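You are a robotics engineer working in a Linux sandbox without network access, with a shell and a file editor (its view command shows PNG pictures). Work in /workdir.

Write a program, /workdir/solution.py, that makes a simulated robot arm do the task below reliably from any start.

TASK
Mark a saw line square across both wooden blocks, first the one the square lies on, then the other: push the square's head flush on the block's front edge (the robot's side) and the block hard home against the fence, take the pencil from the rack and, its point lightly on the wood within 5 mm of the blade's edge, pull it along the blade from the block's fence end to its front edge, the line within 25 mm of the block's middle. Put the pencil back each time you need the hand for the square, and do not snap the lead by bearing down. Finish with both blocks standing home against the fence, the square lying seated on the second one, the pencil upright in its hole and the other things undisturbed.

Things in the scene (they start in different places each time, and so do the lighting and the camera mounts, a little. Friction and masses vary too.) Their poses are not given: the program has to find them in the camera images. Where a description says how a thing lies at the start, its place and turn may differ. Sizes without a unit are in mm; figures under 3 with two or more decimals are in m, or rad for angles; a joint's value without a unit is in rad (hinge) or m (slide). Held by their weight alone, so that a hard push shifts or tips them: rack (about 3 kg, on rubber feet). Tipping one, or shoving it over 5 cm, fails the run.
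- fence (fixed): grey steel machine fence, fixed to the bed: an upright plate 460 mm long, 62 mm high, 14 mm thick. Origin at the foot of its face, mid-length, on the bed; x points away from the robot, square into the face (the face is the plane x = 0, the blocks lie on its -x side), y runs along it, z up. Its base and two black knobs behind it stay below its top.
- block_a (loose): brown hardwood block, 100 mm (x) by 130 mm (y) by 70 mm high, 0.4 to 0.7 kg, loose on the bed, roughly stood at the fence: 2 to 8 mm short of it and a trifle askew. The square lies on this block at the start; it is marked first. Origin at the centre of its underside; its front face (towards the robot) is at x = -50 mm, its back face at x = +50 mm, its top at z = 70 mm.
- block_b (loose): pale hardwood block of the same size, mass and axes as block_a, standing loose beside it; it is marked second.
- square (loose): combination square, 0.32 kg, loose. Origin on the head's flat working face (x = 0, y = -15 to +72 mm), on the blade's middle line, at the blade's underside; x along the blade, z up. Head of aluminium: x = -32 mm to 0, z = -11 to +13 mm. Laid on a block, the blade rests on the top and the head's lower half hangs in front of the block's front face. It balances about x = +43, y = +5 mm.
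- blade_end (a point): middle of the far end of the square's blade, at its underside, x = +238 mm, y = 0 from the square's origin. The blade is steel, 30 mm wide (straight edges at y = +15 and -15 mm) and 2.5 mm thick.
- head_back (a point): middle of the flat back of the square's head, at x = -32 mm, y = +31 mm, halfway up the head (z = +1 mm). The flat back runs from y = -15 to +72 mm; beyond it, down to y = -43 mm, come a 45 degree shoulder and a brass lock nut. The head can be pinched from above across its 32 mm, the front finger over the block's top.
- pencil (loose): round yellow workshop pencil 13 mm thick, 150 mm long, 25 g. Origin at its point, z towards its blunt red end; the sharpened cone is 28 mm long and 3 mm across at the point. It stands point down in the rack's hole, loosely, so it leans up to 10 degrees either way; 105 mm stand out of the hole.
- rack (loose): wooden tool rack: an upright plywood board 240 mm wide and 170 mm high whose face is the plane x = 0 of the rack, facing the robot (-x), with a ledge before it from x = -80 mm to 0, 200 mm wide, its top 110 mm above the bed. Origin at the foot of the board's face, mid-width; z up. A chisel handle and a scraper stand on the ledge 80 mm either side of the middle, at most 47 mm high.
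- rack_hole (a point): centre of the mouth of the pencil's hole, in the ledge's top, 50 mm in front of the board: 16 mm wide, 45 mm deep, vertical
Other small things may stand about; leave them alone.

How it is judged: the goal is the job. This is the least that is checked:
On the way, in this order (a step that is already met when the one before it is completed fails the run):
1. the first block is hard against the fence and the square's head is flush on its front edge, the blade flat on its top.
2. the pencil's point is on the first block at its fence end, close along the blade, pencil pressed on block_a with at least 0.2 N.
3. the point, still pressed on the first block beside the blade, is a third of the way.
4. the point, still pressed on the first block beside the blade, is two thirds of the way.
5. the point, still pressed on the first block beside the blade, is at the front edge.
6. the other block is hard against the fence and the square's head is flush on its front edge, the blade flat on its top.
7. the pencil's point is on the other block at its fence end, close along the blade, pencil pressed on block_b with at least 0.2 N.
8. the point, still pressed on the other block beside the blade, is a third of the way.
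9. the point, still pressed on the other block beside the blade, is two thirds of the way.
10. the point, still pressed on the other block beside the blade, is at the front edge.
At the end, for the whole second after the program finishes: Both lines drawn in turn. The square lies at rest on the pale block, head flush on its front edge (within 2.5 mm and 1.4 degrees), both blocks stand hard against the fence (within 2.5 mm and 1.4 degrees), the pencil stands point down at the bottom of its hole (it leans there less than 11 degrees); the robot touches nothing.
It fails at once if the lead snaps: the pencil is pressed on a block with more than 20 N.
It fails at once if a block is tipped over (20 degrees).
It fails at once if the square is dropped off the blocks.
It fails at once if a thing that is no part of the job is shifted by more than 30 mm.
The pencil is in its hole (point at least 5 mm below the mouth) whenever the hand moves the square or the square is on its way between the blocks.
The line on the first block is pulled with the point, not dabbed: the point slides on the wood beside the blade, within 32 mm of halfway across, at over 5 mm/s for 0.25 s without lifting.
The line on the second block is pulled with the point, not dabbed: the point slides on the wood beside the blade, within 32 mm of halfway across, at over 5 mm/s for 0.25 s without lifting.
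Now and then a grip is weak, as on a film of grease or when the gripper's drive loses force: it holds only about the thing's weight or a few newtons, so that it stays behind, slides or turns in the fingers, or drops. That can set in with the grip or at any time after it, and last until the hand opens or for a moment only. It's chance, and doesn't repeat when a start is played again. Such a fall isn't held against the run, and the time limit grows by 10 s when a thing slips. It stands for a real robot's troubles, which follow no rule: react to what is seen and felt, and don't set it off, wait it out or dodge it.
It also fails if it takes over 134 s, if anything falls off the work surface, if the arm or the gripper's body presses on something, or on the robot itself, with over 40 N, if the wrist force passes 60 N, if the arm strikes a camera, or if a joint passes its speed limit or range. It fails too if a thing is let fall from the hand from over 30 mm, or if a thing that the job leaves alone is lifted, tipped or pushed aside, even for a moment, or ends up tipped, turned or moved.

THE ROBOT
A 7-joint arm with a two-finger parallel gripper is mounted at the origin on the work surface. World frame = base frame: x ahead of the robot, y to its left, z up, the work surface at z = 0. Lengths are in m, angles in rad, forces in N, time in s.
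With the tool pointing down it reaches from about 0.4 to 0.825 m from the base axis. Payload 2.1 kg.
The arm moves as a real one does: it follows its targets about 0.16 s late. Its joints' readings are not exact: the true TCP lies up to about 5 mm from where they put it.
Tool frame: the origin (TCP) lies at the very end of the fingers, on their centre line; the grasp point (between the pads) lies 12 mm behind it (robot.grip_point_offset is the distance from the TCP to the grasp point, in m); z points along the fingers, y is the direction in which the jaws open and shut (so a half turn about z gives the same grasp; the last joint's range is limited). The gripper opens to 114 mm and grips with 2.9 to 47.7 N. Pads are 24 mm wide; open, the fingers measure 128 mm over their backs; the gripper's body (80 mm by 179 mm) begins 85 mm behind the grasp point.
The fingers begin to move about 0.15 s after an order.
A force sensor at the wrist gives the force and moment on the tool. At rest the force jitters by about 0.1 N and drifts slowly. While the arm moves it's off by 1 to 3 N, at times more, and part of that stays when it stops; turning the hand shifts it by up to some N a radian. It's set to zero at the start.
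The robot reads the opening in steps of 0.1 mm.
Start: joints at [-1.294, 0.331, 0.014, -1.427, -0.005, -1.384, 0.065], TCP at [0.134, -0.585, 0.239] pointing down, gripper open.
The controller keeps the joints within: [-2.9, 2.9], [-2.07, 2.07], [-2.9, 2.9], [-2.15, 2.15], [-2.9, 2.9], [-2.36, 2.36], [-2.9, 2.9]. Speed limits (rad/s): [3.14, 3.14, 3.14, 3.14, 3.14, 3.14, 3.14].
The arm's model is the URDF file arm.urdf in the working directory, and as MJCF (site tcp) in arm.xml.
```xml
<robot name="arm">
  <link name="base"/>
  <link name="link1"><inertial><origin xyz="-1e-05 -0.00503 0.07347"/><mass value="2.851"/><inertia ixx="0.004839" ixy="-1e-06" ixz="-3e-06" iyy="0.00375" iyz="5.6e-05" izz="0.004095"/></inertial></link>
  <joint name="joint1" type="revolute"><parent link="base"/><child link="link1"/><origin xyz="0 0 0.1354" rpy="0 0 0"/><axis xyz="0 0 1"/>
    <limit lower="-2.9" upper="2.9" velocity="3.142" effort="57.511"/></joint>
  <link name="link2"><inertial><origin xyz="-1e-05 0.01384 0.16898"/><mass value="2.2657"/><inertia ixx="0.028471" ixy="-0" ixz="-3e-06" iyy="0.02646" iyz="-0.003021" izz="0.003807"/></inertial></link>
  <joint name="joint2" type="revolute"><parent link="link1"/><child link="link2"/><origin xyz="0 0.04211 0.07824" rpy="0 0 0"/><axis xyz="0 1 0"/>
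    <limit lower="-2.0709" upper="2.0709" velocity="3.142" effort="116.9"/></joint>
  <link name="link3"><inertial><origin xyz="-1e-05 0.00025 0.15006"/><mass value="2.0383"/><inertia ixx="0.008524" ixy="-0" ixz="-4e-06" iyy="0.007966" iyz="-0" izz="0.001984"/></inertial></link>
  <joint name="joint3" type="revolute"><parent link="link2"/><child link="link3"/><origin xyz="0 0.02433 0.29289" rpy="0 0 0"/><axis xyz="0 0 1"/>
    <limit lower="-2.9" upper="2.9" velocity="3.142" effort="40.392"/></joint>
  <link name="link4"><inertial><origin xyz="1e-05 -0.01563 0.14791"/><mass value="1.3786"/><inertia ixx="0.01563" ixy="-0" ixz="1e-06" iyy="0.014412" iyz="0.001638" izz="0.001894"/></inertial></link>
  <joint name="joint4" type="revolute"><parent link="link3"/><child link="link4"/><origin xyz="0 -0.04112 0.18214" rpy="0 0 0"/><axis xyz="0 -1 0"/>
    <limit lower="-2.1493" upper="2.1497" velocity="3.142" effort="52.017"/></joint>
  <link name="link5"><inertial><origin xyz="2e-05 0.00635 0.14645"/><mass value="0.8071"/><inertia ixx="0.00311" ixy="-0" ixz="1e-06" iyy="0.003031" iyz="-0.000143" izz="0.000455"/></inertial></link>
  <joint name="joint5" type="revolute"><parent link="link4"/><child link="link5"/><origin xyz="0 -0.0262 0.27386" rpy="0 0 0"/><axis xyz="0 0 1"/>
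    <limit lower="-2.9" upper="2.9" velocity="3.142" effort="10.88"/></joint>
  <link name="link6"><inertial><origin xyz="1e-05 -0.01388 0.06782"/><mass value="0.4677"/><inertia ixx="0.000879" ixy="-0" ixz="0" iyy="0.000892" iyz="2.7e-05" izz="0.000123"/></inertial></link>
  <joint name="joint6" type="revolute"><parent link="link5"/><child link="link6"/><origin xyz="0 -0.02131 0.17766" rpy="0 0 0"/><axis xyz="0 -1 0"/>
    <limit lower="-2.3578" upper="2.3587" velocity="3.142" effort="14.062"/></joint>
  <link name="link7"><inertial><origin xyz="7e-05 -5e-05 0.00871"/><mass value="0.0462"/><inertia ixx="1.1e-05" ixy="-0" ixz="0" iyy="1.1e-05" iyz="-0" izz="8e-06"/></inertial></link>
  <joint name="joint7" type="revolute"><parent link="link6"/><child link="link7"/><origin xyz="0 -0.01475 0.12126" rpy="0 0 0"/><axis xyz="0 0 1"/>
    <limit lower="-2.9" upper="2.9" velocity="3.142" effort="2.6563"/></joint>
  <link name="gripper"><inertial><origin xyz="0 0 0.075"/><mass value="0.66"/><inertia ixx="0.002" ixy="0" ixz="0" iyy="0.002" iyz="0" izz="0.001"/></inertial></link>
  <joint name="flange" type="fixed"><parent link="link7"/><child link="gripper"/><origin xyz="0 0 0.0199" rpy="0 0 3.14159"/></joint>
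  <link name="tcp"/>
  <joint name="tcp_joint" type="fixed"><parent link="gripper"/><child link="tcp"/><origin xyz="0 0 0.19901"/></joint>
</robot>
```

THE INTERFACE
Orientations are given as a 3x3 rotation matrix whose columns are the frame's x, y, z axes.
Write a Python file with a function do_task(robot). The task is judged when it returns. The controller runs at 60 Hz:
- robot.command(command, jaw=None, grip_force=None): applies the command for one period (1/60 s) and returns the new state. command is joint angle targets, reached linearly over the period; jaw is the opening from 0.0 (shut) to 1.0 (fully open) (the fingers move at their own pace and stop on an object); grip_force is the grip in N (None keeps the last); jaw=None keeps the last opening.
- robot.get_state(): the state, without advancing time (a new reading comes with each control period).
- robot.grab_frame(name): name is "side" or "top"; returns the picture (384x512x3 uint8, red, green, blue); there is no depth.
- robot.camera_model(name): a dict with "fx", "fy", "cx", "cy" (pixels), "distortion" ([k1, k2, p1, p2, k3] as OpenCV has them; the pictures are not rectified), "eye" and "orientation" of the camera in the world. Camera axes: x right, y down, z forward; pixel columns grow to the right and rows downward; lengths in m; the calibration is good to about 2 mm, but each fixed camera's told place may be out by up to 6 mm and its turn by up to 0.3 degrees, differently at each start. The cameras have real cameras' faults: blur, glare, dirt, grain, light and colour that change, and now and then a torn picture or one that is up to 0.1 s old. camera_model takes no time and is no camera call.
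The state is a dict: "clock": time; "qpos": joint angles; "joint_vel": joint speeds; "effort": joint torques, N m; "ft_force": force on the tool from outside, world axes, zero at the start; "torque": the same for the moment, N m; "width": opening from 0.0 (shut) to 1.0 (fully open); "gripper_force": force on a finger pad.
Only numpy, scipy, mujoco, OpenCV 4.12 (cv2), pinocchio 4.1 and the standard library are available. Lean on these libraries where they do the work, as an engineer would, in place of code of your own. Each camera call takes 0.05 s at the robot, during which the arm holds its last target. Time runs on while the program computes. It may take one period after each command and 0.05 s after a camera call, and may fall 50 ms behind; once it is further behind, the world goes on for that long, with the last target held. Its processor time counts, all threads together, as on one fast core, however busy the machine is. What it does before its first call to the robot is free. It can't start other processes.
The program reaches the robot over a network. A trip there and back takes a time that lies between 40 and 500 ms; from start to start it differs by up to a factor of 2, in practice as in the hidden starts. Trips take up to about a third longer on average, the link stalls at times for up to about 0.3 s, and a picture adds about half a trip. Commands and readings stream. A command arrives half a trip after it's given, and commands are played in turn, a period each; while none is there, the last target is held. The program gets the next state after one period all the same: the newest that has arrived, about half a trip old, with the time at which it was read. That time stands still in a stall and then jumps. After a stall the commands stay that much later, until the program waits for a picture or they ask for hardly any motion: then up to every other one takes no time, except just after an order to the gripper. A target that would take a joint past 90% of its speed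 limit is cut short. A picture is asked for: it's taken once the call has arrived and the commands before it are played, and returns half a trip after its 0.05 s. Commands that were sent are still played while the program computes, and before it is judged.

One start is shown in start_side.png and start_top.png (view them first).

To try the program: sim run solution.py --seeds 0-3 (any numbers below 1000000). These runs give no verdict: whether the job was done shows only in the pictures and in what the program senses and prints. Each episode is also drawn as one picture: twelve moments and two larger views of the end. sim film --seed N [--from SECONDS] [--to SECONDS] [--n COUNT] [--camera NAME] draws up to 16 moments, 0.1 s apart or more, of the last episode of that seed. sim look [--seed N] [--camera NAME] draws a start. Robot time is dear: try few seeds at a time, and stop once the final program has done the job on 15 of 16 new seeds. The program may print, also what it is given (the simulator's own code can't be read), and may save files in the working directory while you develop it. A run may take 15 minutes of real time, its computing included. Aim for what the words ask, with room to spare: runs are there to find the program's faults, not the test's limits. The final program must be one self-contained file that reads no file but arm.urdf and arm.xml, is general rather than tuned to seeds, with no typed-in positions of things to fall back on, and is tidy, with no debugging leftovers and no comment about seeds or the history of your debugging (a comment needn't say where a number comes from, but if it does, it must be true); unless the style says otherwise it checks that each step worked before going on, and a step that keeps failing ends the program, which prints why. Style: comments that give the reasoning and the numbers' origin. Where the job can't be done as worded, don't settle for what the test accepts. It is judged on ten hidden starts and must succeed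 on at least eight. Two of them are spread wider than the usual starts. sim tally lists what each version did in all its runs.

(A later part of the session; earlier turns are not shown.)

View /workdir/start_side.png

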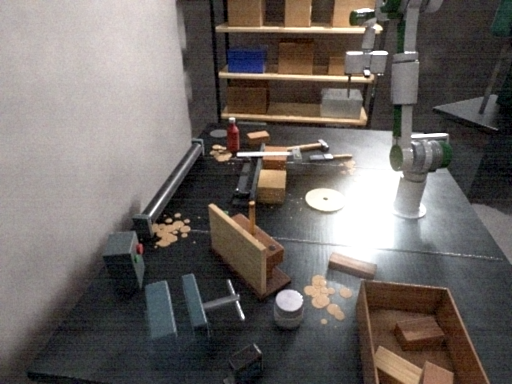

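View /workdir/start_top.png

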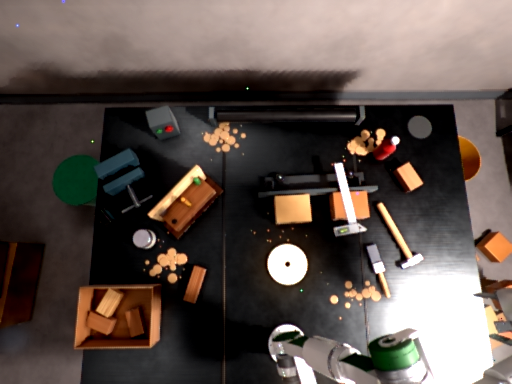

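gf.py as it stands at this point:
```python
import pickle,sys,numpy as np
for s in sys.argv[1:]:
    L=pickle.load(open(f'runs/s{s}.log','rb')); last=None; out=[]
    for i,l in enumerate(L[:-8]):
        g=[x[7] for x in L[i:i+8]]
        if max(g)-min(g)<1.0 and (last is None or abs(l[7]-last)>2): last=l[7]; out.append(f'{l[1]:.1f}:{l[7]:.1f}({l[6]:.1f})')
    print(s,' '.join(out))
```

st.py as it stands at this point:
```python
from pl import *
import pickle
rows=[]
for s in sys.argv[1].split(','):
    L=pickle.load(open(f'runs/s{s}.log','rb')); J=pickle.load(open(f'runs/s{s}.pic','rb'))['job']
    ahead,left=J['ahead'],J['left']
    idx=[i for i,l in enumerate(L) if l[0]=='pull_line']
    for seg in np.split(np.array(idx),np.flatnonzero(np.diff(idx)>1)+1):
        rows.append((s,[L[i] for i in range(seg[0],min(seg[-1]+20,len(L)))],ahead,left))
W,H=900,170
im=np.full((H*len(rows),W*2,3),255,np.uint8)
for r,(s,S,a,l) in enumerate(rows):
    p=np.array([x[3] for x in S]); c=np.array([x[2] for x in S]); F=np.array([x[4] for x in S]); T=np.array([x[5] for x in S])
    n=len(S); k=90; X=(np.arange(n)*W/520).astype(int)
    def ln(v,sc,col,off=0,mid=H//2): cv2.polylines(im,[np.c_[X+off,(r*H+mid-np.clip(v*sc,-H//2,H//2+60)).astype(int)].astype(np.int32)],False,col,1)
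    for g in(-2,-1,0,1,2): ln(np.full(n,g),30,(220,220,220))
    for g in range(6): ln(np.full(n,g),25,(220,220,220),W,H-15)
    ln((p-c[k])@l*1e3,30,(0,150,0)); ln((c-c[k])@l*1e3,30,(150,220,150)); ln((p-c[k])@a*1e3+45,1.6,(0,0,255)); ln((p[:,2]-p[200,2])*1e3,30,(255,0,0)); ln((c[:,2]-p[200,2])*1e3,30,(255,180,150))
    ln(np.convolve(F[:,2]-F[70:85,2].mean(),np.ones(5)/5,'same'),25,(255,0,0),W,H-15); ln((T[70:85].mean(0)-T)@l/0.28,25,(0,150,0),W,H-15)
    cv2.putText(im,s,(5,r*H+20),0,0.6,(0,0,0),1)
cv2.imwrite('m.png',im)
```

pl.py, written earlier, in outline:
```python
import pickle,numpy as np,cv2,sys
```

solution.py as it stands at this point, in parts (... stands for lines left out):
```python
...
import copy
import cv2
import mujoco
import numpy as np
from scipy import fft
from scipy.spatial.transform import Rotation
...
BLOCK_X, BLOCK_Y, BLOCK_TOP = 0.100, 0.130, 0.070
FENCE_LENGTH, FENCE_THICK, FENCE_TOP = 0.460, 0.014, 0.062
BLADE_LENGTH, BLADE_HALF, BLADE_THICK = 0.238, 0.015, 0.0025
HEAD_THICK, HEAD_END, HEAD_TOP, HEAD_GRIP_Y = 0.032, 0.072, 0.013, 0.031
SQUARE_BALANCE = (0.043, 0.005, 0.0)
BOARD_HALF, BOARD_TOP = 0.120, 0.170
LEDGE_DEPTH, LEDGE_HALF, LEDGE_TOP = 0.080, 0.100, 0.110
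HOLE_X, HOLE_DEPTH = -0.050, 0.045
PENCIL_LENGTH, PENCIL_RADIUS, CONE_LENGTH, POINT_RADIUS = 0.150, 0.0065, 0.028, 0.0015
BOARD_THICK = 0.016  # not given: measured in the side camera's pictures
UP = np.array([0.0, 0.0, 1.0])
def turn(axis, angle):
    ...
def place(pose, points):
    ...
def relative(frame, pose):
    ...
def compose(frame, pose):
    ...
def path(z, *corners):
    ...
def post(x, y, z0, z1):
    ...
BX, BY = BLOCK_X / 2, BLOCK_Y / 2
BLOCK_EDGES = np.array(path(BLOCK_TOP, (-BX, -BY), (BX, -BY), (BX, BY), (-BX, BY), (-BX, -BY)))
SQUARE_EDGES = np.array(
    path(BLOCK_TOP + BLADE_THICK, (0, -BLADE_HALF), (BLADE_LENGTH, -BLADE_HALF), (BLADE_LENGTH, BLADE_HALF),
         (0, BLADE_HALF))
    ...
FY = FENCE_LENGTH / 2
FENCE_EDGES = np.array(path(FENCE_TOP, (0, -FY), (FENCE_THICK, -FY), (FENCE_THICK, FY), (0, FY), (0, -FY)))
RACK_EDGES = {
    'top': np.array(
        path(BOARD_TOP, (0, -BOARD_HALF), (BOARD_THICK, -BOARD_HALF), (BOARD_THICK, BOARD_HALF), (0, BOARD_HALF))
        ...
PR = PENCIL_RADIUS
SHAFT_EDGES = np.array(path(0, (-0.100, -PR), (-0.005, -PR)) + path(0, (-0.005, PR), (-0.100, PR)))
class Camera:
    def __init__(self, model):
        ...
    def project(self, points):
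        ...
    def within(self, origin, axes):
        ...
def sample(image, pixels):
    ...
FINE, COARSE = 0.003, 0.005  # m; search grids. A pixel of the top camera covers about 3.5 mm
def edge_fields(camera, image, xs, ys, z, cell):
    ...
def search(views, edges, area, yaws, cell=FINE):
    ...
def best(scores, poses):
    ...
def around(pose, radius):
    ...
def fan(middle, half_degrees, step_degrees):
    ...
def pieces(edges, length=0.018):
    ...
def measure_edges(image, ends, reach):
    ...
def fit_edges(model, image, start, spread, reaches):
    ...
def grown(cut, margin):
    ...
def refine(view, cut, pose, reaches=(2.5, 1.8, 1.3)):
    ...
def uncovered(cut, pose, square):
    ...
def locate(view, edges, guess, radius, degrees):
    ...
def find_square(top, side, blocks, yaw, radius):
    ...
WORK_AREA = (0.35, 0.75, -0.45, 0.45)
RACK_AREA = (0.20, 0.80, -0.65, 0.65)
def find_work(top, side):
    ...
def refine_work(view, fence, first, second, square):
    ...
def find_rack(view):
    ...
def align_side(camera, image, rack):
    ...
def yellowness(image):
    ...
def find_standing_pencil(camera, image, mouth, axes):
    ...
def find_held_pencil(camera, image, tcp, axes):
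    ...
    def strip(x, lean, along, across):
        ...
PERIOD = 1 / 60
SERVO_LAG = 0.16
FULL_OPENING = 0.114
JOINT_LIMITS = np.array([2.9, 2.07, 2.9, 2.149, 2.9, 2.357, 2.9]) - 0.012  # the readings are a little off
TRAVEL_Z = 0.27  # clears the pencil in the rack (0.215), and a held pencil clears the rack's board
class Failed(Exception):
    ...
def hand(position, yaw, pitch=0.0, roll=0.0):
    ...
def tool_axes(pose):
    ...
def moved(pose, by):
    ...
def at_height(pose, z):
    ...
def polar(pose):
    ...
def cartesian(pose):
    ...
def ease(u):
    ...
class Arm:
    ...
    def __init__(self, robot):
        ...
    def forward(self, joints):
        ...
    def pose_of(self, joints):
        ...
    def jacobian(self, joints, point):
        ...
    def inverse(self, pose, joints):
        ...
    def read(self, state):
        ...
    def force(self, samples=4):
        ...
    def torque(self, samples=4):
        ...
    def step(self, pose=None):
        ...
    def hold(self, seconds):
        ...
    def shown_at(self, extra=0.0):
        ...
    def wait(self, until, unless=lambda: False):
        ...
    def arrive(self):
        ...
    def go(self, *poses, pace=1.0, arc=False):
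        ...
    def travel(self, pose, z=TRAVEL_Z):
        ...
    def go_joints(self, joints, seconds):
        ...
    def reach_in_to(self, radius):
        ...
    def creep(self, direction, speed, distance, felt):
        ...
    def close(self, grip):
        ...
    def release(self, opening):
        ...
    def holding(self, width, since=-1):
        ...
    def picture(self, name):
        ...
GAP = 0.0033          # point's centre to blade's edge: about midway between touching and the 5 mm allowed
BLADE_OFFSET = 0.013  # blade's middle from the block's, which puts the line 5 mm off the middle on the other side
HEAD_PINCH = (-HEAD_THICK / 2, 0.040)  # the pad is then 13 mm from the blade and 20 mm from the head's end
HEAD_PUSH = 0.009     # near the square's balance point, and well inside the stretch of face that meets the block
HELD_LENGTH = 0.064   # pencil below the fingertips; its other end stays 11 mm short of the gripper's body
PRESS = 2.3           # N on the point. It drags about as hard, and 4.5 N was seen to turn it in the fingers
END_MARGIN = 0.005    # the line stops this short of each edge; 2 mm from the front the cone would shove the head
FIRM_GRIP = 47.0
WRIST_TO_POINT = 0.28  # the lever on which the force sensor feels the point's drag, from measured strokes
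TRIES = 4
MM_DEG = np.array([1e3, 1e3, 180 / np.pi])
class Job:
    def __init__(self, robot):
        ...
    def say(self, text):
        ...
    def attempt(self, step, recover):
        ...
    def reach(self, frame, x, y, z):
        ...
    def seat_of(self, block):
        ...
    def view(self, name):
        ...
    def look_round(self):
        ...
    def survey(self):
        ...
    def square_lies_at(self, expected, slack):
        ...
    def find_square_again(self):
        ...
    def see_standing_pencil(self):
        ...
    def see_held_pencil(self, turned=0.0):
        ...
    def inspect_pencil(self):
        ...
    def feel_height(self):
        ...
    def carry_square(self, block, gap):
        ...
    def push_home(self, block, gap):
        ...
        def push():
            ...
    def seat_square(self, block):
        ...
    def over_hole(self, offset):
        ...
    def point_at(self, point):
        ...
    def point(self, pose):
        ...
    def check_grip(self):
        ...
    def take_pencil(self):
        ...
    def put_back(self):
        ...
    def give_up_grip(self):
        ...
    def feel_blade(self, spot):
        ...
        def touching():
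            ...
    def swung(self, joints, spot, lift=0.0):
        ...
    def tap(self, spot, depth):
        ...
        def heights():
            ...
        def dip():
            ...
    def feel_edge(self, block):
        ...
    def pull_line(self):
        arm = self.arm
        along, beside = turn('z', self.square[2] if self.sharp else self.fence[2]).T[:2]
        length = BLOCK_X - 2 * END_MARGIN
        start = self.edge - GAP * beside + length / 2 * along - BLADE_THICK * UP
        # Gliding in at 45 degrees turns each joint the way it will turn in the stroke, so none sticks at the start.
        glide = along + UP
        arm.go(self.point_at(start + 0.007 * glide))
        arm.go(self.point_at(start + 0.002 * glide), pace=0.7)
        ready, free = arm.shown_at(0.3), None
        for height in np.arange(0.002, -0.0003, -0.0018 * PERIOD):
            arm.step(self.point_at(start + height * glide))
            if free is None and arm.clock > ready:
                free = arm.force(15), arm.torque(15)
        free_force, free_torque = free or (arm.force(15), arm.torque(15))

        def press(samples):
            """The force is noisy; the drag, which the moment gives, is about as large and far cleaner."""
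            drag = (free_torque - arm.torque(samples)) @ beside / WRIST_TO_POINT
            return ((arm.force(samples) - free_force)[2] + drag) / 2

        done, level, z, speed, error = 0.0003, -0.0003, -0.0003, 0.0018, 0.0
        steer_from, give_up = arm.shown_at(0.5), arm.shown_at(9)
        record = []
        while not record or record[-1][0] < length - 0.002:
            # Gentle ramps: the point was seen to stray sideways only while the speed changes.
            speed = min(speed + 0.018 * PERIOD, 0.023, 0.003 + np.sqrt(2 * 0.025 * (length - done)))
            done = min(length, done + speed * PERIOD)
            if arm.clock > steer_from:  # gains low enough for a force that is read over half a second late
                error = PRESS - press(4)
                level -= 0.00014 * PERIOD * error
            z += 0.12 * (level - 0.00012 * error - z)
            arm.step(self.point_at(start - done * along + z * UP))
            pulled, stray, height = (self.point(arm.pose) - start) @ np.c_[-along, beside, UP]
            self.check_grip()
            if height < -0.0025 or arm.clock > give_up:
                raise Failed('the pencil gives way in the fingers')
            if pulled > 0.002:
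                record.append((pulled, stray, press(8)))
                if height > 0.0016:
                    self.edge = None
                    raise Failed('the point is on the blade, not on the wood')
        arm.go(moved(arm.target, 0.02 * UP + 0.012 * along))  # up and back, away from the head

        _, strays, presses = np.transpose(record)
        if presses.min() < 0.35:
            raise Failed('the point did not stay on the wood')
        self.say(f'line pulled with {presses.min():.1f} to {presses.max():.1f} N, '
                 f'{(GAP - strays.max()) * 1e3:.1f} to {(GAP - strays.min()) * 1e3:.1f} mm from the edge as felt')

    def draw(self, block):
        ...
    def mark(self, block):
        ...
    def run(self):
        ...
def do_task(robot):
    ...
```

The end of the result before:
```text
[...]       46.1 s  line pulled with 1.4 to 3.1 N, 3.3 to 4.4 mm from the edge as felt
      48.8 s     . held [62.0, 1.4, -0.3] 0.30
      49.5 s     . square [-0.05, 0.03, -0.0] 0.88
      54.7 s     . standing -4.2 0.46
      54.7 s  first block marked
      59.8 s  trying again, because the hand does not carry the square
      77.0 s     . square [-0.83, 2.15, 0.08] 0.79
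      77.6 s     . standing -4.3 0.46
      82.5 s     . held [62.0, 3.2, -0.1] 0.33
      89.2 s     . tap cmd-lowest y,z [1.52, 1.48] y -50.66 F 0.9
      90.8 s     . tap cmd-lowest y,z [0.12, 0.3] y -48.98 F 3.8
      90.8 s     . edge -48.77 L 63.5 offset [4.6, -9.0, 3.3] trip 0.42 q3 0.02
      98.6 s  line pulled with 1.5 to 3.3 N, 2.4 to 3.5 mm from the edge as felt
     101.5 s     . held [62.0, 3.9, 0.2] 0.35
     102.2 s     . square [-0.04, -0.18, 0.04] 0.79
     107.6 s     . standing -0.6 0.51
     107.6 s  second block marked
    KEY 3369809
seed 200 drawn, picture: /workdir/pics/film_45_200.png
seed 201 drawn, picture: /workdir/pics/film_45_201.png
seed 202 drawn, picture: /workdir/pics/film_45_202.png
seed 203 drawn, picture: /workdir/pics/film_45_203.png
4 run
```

```bash
cd /workdir && python gf.py 203; python st.py 200,203,202
```

View /workdir/m.png

View /workdir/pics/film_45_203.png

```text
203 2.2:0.0(114.0) 7.6:8.4(113.9) 8.0:0.9(114.0) 9.9:46.6(31.9) 12.7:0.0(33.4) 15.8:2.0(114.0) 16.4:4.8(114.0) 16.9:8.3(114.0) 17.4:10.3(114.0) 18.0:1.0(114.0) 22.7:15.0(12.6) 23.2:47.2(12.3) 53.6:0.0(13.6) 58.3:47.0(31.8) 58.5:36.0(31.9) 60.4:0.0(32.3) 66.8:47.0(31.8) 70.1:0.0(32.3) 72.6:2.4(114.0) 73.1:4.4(114.0) 73.5:7.1(114.0) 73.9:10.2(114.0) 74.8:0.7(114.0) 79.8:15.4(12.7) 80.3:47.0(12.1) 106.3:0.0(13.0)
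```

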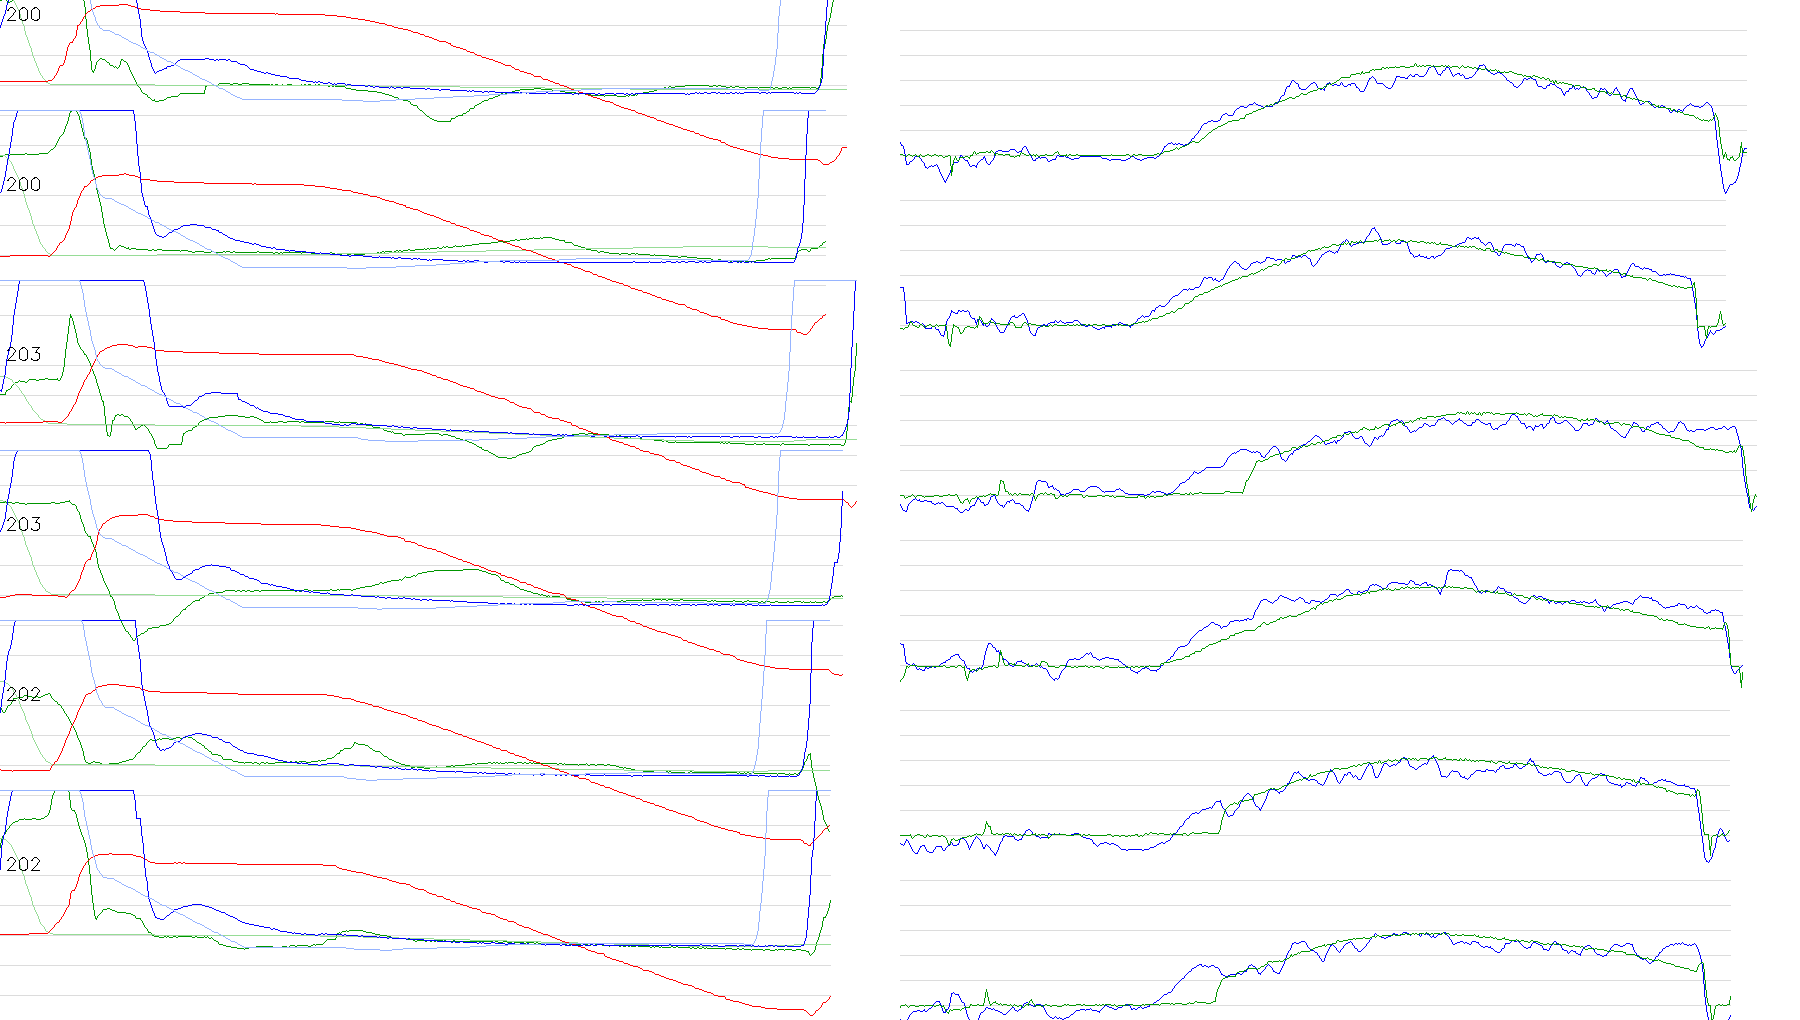

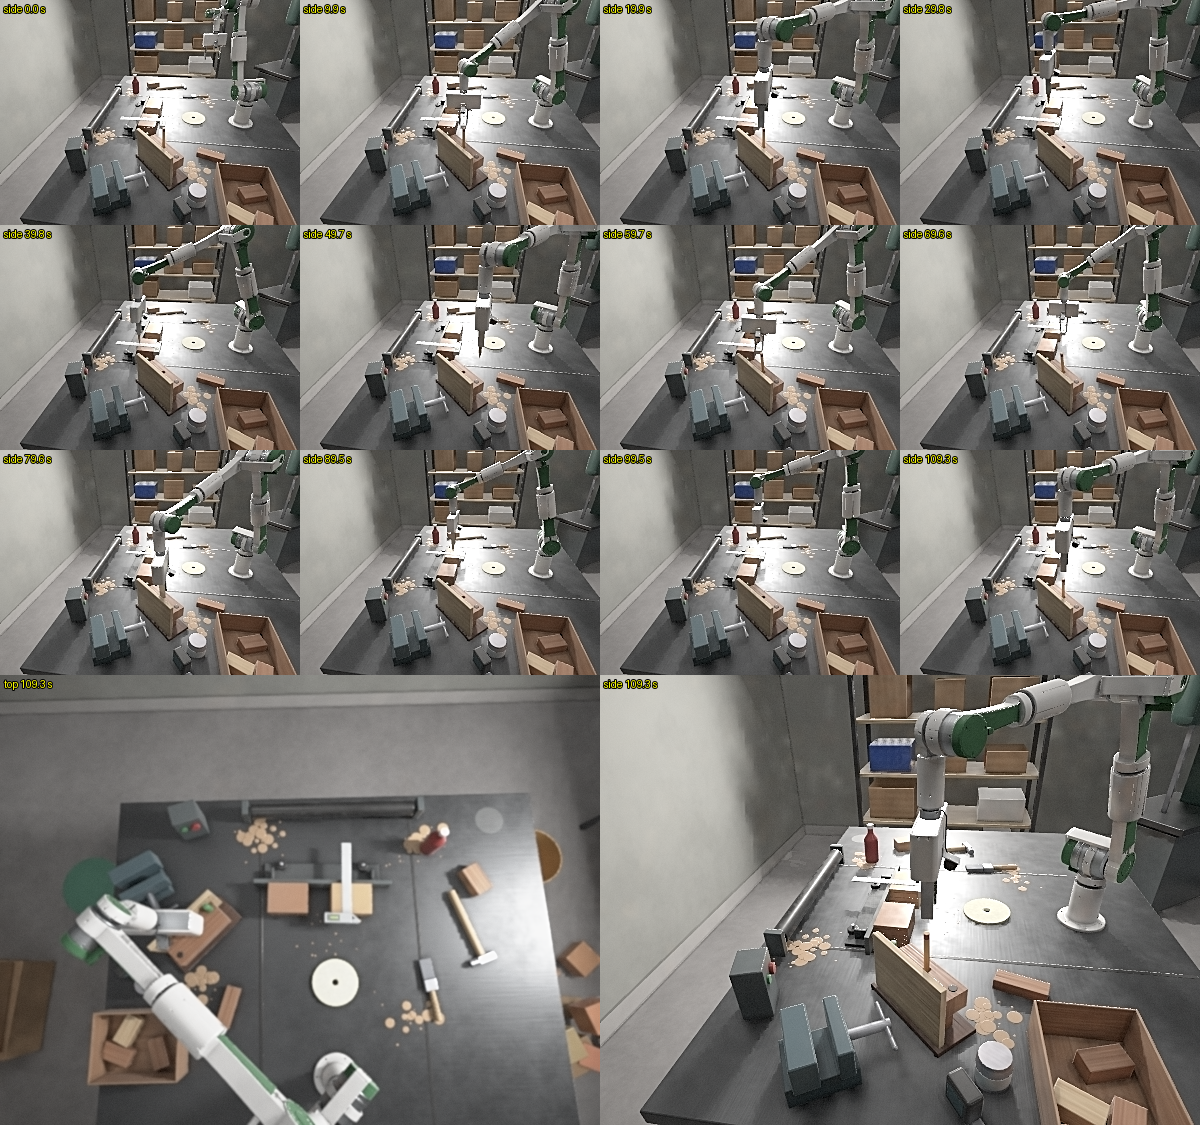

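```bash
cd /workdir && cat > sj.py <<'E'
from pl import *
import solution as S
class R:
    def get_state(s): return dict(clock=0,width=1,qpos=np.zeros(7),ft_force=0,torque=0,gripper_force=0)
A=S.Arm(R())
for s,k in ((200,0),(203,0),(203,1),(11,0)):
    L=pickle.load(open(f'runs/s{s}.log','rb'))
    idx=[i for i,l in enumerate(L) if l[0]=='pull_line']
    seg=np.split(np.array(idx),np.flatnonzero(np.diff(idx)>1)+1)[k]
    X=[L[i] for i in seg]; qc=np.array([x[8] for x in X]); qm=np.array([A.inverse(x[11],x[8]) for x in X])
    d=min(range(15,50),key=lambda d:np.abs(qm[250:400,3]-qc[250-d:400-d,3]).mean())
    print(s,k,'delay',d)
    for i in range(90,len(X)-30,15): print(i,np.round((qc[i-d]-qc[120-d])*1e3,1)[[0,1,3,4,5,6]],np.round((qm[i]-qc[i-d])*1e3,1)[[0,1,3,4,5,6]])
E
python sj.py
```

```text
200 0 delay 39
90 [-0.9  2.1  7.4 -0.1 -5.3 -0.9] [-0.6  1.8 -3.6  0.2  3.6  0.1]
105 [-0.2  0.5  1.8 -0.  -1.3 -0.2] [-0.3  0.8 -1.  -0.   0.9 -0.1]
120 [0. 0. 0. 0. 0. 0.] [ 0.2 -0.3 -1.5 -0.2  1.1  0.1]
135 [ 0.2 -0.5 -1.8  0.   1.3  0.2] [ 0.1 -0.1 -0.2 -0.   0.2  0. ]
150 [ 0.5 -1.  -3.7  0.   2.7  0.5] [ 0.  -0.   0.1 -0.1  0.1 -0. ]
165 [ 0.7 -1.6 -5.5  0.   4.   0.7] [-0.1 -0.2  0.5 -0.3  0.4  0. ]
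180 [ 1.  -2.2 -7.4  0.1  5.3  1. ] [-0.2 -0.5  0.7 -0.5  0.8  0.1]
195 [  1.6  -4.4 -10.8   0.1   6.4   1.6] [-0.3 -0.2  0.9 -0.4  0.9  0.1]
210 [  2.8  -8.8 -17.5   0.2   8.7   2.8] [-0.4 -0.2  0.7 -0.6  0.8  0.1]
225 [  4.7 -15.3 -27.2   0.4  11.9   4.6] [-0.3 -0.1  0.8 -1.2  0.7  0. ]
240 [  7.1 -23.9 -40.1   0.6  16.2   7.1] [-0.3  0.4  1.4 -2.6  0.5 -0.1]
255 [ 10.2 -34.3 -55.6   0.8  21.4  10.2] [-0.6 -0.1  0.5 -3.4  0.4  0.1]
270 [ 13.5 -45.1 -71.3   1.1  26.4  13.4] [-0.8 -0.1  0.4 -1.7  0.4  0.1]
285 [ 16.7 -55.8 -86.9   1.4  31.3  16.6] [-0.5 -0.1  0.4 -0.7  0.3  0.1]
300 [  20.1  -66.5 -102.3    1.6   36.    19.9] [-0.1 -0.4 -0.2 -0.2  0.4  0.2]
315 [  23.5  -77.2 -117.6    1.9   40.7   23.3] [-0.2  0.   0.2 -0.   0.1  0.1]
330 [  27.   -87.8 -132.7    2.2   45.2   26.7] [-0.2 -0.3 -0.4 -0.1  0.   0.2]
345 [  30.5  -98.4 -147.7    2.4   49.5   30.2] [-0.3  0.1 -0.  -0.1 -0.3  0.1]
360 [  34.1 -109.  -162.5    2.7   53.8   33.8] [-0.2 -0.2 -0.6 -0.1 -0.2  0.2]
375 [  37.8 -119.5 -177.2    3.    58.    37.4] [-0.1  0.2 -0.1  0.1 -0.4 -0. ]
390 [  41.6 -130.1 -191.7    3.3   62.    41.1] [ 0.1  0.2 -0.1  0.3 -0.4 -0.1]
405 [  45.4 -140.6 -206.1    3.6   66.    44.8] [ 0.2  0.2 -0.1  0.3 -0.4 -0.1]
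420 [  49.3 -151.  -220.4    3.8   69.9   48.7] [ 0.   0.6  0.4  0.3 -0.6 -0.2]
435 [  52.9 -160.5 -233.4    4.1   73.3   52.2] [-0.   0.6  0.5  0.3 -0.7 -0.3]
203 0 delay 45
90 [ -1.7   4.2  15.    0.1 -10.8  -1.9] [-0.2 -0.6 -7.8  0.4  4.3  0.7]
105 [-0.2  0.4  1.5  0.  -1.1 -0.2] [-1.3  3.1  1.7  0.5 -1.8 -0.5]
120 [0. 0. 0. 0. 0. 0.] [ 0.3  0.2 -0.7  0.4  0.4 -0.1]
135 [ 0.2 -0.5 -1.8 -0.   1.3  0.2] [ 0.4  0.2  0.1  0.3 -0.1 -0.2]
150 [ 0.4 -1.  -3.6 -0.   2.6  0.5] [ 0.3 -0.1 -0.5  0.1  0.3  0. ]
165 [ 0.6 -1.5 -5.4 -0.   3.9  0.7] [ 0.1 -0.2 -0.1 -0.   0.7  0. ]
180 [ 0.8 -2.  -7.3 -0.   5.2  0.9] [-0.  -0.3  0.4 -0.2  1.   0. ]
195 [ 1.2 -3.3 -9.6 -0.   6.2  1.3] [-0.2 -1.  -0.5 -0.4  3.9  0.2]
210 [  2.   -6.7 -14.6  -0.    7.8   2.2] [-0.2 -0.6  0.1 -0.7  3.5  0.1]
225 [  3.4 -12.2 -22.7   0.   10.4   3.7] [-0.  -0.7 -0.2 -0.9  1.1  0.2]
240 [  5.3 -19.9 -33.9   0.   13.9   5.7] [-0.3  0.   0.8 -0.7  0.2 -0. ]
255 [  7.8 -29.6 -48.1   0.1  18.4   8.3] [-0.  -0.9 -0.6 -0.9  0.9  0.3]
270 [ 10.7 -40.4 -63.7   0.1  23.2  11.3] [ 0.1 -0.8 -0.5 -1.8  0.8  0.2]
285 [ 13.6 -51.2 -79.2   0.2  27.8  14.3] [ 0.1 -0.7 -0.6 -3.   0.6  0.2]
300 [ 16.5 -62.  -94.4   0.3  32.3  17.4] [-0.3 -0.7 -0.7 -2.   0.4  0.3]
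315 [  19.5  -72.7 -109.5    0.3   36.6   20.5] [-0.2 -0.7 -0.7 -0.7  0.5  0.3]
330 [  22.6  -83.5 -124.5    0.4   40.8   23.7] [-0.4  0.7  1.3 -0.2 -0.1 -0.2]
345 [  25.7  -94.2 -139.3    0.4   44.9   26.9] [ 0.2 -0.7 -0.7  0.   0.3  0.2]
360 [  28.9 -105.  -154.     0.5   48.8   30.2] [ 0.1 -0.7 -0.8 -0.   0.2  0.3]
375 [  32.2 -115.7 -168.6    0.5   52.6   33.6] [-0.1 -0.3 -0.4 -0.  -0.   0.1]
390 [  35.5 -126.4 -183.     0.6   56.3   37. ] [-0.2  0.1  0.  -0.1 -0.2  0. ]
405 [  38.9 -137.1 -197.3    0.6   59.8   40.5] [-0.1 -0.2 -0.5  0.  -0.2  0.1]
420 [  42.3 -147.8 -211.5    0.7   63.3   44. ] [-0.1 -0.2 -0.5  0.1 -0.2  0.1]
435 [  45.8 -158.3 -225.4    0.7   66.6   47.6] [-0.1 -0.1 -0.3  0.1 -0.4  0.1]
203 1 delay 37
90 [ 0.1  1.8  6.4 -0.  -4.6  0.1] [-1.8  1.8  3.1  0.  -0.2 -0.1]
105 [ 0.   0.5  1.8 -0.  -1.3  0. ] [-0.9  2.4  0.6  0.   0.2 -0. ]
120 [0. 0. 0. 0. 0. 0.] [ 0.   0.6  0.2 -0.   0.1 -0. ]
135 [-0.  -0.5 -1.8  0.   1.3 -0. ] [ 0.2  0.1 -0.  -0.   0.1 -0.1]
150 [-0.1 -1.  -3.6  0.   2.6 -0. ] [ 0.2  0.   0.2 -0.  -0.  -0.1]
165 [-0.1 -1.5 -5.5  0.   3.9 -0.1] [ 0.3 -0.2  0.4 -0.1  0.5 -0.1]
180 [-0.1 -2.2 -7.3  0.   5.1 -0.1] [ 0.3 -0.5  0.6 -0.2  0.9 -0. ]
195 [ -0.2  -4.7 -10.9   0.1   6.3  -0.2] [ 0.4 -0.6  0.2 -0.3  1.  -0.1]
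210 [ -0.4  -9.3 -17.7   0.1   8.3  -0.3] [ 0.6 -0.7 -0.1 -0.2  0.9 -0. ]
225 [ -0.6 -16.2 -27.5   0.2  11.3  -0.5] [ 0.8 -0.5  0.1 -0.   0.8 -0. ]
240 [ -0.9 -25.1 -40.4   0.4  15.2  -0.8] [ 1.1  0.2  0.9 -0.   0.6 -0.1]
255 [ -1.3 -36.  -55.9   0.6  19.9  -1.1] [ 1.5 -0.   0.6 -0.   0.6 -0.1]
270 [ -1.7 -47.  -71.5   0.8  24.5  -1.5] [ 1.5 -0.4  0.  -0.   0.6 -0.1]
285 [ -2.1 -58.1 -87.    0.9  28.9  -1.9] [ 1.   0.   0.5  0.6  0.3 -0.1]
300 [  -2.5  -69.2 -102.3    1.1   33.1   -2.3] [ 0.3 -0.6 -0.6  0.3  0.4 -0.1]
315 [  -2.9  -80.3 -117.5    1.3   37.2   -2.7] [ 0.1 -0.6 -0.7  0.   0.3 -0.1]
330 [  -3.3  -91.4 -132.5    1.5   41.2   -3.1] [-0.1  0.1  0.1 -0.2 -0.1 -0. ]
345 [  -3.7 -102.4 -147.5    1.7   45.1   -3.5] [-0.2 -0.2 -0.4 -0.2 -0.1  0. ]
360 [  -4.1 -113.5 -162.3    1.9   48.8   -3.9] [-0.2  0.9  1.  -0.1 -0.5  0.1]
375 [  -4.5 -124.6 -177.     2.1   52.4   -4.3] [-0.2 -0.6 -1.   0.  -0.1  0. ]
390 [  -5.  -135.6 -191.6    2.3   56.    -4.8] [-0.1  0.9  0.9 -0.  -0.6  0.1]
405 [  -5.4 -146.7 -206.1    2.5   59.4   -5.3] [-0.2 -0.6 -1.  -0.  -0.1  0. ]
420 [  -5.8 -157.7 -220.4    2.7   62.7   -5.7] [-0.2  0.1 -0.  -0.  -0.3  0. ]
435 [  -6.2 -167.6 -233.2    2.9   65.6   -6.2] [-0.2  0.3  0.2 -0.  -0.5  0.1]
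11 0 delay 30
90 [-1.2  0.8  3.1  0.1 -2.3 -0.4] [-0.5  2.8  1.7  0.8 -0.5 -0.6]
105 [-0.7  0.4  1.7  0.1 -1.3 -0.2] [ 0.4  1.5  0.2  0.7  0.1 -0.3]
120 [0. 0. 0. 0. 0. 0.] [ 0.5  0.3 -0.2  0.4  0.2 -0.2]
135 [ 0.7 -0.4 -1.7 -0.1  1.3  0.2] [ 0.4  0.1 -0.1  0.3  0.1 -0.2]
150 [ 1.3 -0.9 -3.4 -0.1  2.6  0.4] [ 0.3 -0.1  0.1  0.1  0.5 -0.2]
165 [ 2.  -1.3 -5.1 -0.2  3.8  0.7] [-0.1 -0.2  0.7  0.   0.5 -0.1]
180 [ 2.8 -2.  -6.9 -0.4  5.   1.1] [-0.1 -0.6  0.8 -0.3  1.3  0.2]
195 [  5.7  -5.8 -11.9  -2.1   6.8   3.3] [-0.7 -0.1  1.3 -0.5  1.1  0. ]
210 [ 11.4 -13.3 -21.7  -5.5  10.2   7.7] [-0.6 -0.6  0.4 -1.2  1.2  0.4]
225 [ 19.7 -24.2 -35.9 -10.6  15.2  14.4] [-0.7 -0.3  0.6 -1.5  1.   0.2]
240 [ 28.8 -36.  -50.9 -16.1  20.3  21.8] [-0.5 -0.2  0.4 -2.5  0.5  0.2]
255 [ 37.9 -47.9 -65.8 -21.7  25.2  29.5] [-0.8  0.2  0.6 -3.1 -0.1 -0. ]
270 [ 47.2 -59.9 -80.5 -27.4  30.   37.5] [-0.9 -0.1 -0.1 -1.8 -0.2  0.3]
285 [ 56.5 -71.8 -95.1 -33.1  34.7  45.7] [-0.6 -0.1 -0.1 -0.6 -0.3  0.2]
300 [  65.9  -83.8 -109.6  -38.9   39.3   54.1] [-1.   0.8  0.8  0.2 -0.7 -0.4]
315 [  75.5  -95.8 -124.   -44.8   43.9   62.9] [-0.   0.2 -0.1  0.2 -0.4 -0.1]
330 [  85.1 -107.8 -138.4  -50.7   48.3   71.9] [-0.5  1.   0.9  0.8 -0.7 -0.7]
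345 [  94.9 -119.9 -152.5  -56.7   52.6   81.2] [ 0.1  0.2 -0.   0.3 -0.4 -0.2]
360 [ 104.8 -132.  -166.6  -62.7   56.9   90.7] [ 0.   0.2 -0.1  0.4 -0.4 -0.1]
375 [ 114.8 -144.1 -180.6  -68.8   60.9  100.6] [-0.3  0.7  0.4  1.1 -0.6 -0.5]
390 [ 124.9 -156.3 -194.4  -75.    65.   110.7] [-1.4  1.8  1.8  2.4 -0.9 -1.5]
405 [ 135.2 -168.6 -208.2  -81.2   68.8  121.1] [-0.   0.2  0.1  2.8 -0.2 -0.2]
```

```bash
cd /workdir && python - <<'E'
s=open('job.py').read()
s=s.replace("""        start = self.edge - GAP * beside + length / 2 * along - BLADE_THICK * UP
""","""        # Where the line runs askew to the arm, the drag turns joint 5 for a second: 1.2 mm at the point was measured
        # at 17 degrees. Half of that is allowed for.
        gap = GAP - 0.002 * (self.edge @ beside) / np.hypot(*self.edge[:2])
        start = self.edge - gap * beside + length / 2 * along - BLADE_THICK * UP
""")
s=s.replace("(GAP - strays.max())","(gap - strays.max())").replace("(GAP - strays.min())","(gap - strays.min())")
s=s.replace("# Gentle ramps: the point was seen to stray sideways only while the speed changes.","# Gentle ramps: a stop twice as sharp was seen to throw the point 1 mm sideways.")
open('job.py','w').write(s)
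E
cat vis.py arm.py job.py > solution.py; awk 'length>120' solution.py; python - <<'E'
import ast,re
t=open('solution.py').read()
names=set(n.id for n in ast.walk(ast.parse(t)) if isinstance(n,ast.Name))|set(n.name for n in ast.walk(ast.parse(t)) if isinstance(n,ast.FunctionDef))|set(n.attr for n in ast.walk(ast.parse(t)) if isinstance(n,ast.Attribute) and isinstance(n.ctx,ast.Store))
print([n for n in names if len(re.findall(r'\b'+n+r'\b',t))<2])
E
sim run solution.py --seeds 204-207 | tee -a final.txt
```

```text
['do_task', 'reversed', 'CONE_LENGTH', 'Exception', 'tuple', 'HEAD_GRIP_Y', 'POINT_RADIUS', 'list', 'getattr']
seed 204: ran (105.23 s, 0.53 s of it while the program computed)
  peaks (forces smoothed over 0.04 s; joint_speed as a share of its limit): {'wrist_N': 19.71, 'joint_speed': 0.7}
  printed:
      10.3 s  trying again, because the hand does not carry the square
      53.8 s  line pulled with 1.3 to 3.2 N, 2.5 to 4.0 mm from the edge as felt
      61.9 s  first block marked
      95.4 s  line pulled with 1.8 to 3.4 N, 2.1 to 3.8 mm from the edge as felt
     103.7 s  second block marked
seed 205: ran (102.17 s, 0.37 s of it while the program computed)
  peaks (forces smoothed over 0.04 s; joint_speed as a share of its limit): {'wrist_N': 22.62, 'joint_speed': 0.67}
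  printed:
      47.2 s  line pulled with 1.8 to 3.3 N, 3.3 to 3.4 mm from the edge as felt
      56.1 s  first block marked
      91.6 s  line pulled with 1.7 to 3.3 N, 3.6 to 4.0 mm from the edge as felt
     100.6 s  second block marked
seed 206: ran (99.34 s, 0.42 s of it while the program computed)
  peaks (forces smoothed over 0.04 s; joint_speed as a share of its limit): {'wrist_N': 20.11, 'joint_speed': 0.64}
  printed:
      45.0 s  line pulled with 1.5 to 3.2 N, 3.4 to 4.2 mm from the edge as felt
      53.4 s  first block marked
      89.7 s  line pulled with 1.8 to 3.5 N, 3.3 to 3.5 mm from the edge as felt
      97.9 s  second block marked
seed 207: ran (90.83 s, 0.47 s of it while the program computed)
  peaks (forces smoothed over 0.04 s; joint_speed as a share of its limit): {'wrist_N': 17.96, 'joint_speed': 0.64}
  printed:
      41.7 s  line pulled with 1.8 to 3.5 N, 3.6 to 3.9 mm from the edge as felt
      49.6 s  first block marked
      81.6 s  line pulled with 1.8 to 3.3 N, 3.0 to 3.3 mm from the edge as felt
      89.4 s  second block marked
seed 204 drawn, picture: /workdir/pics/film_49_204.png
seed 205 drawn, picture: /workdir/pics/film_49_205.png
seed 206 drawn, picture: /workdir/pics/film_49_206.png
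seed 207 drawn, picture: /workdir/pics/film_49_207.png
4 run
```

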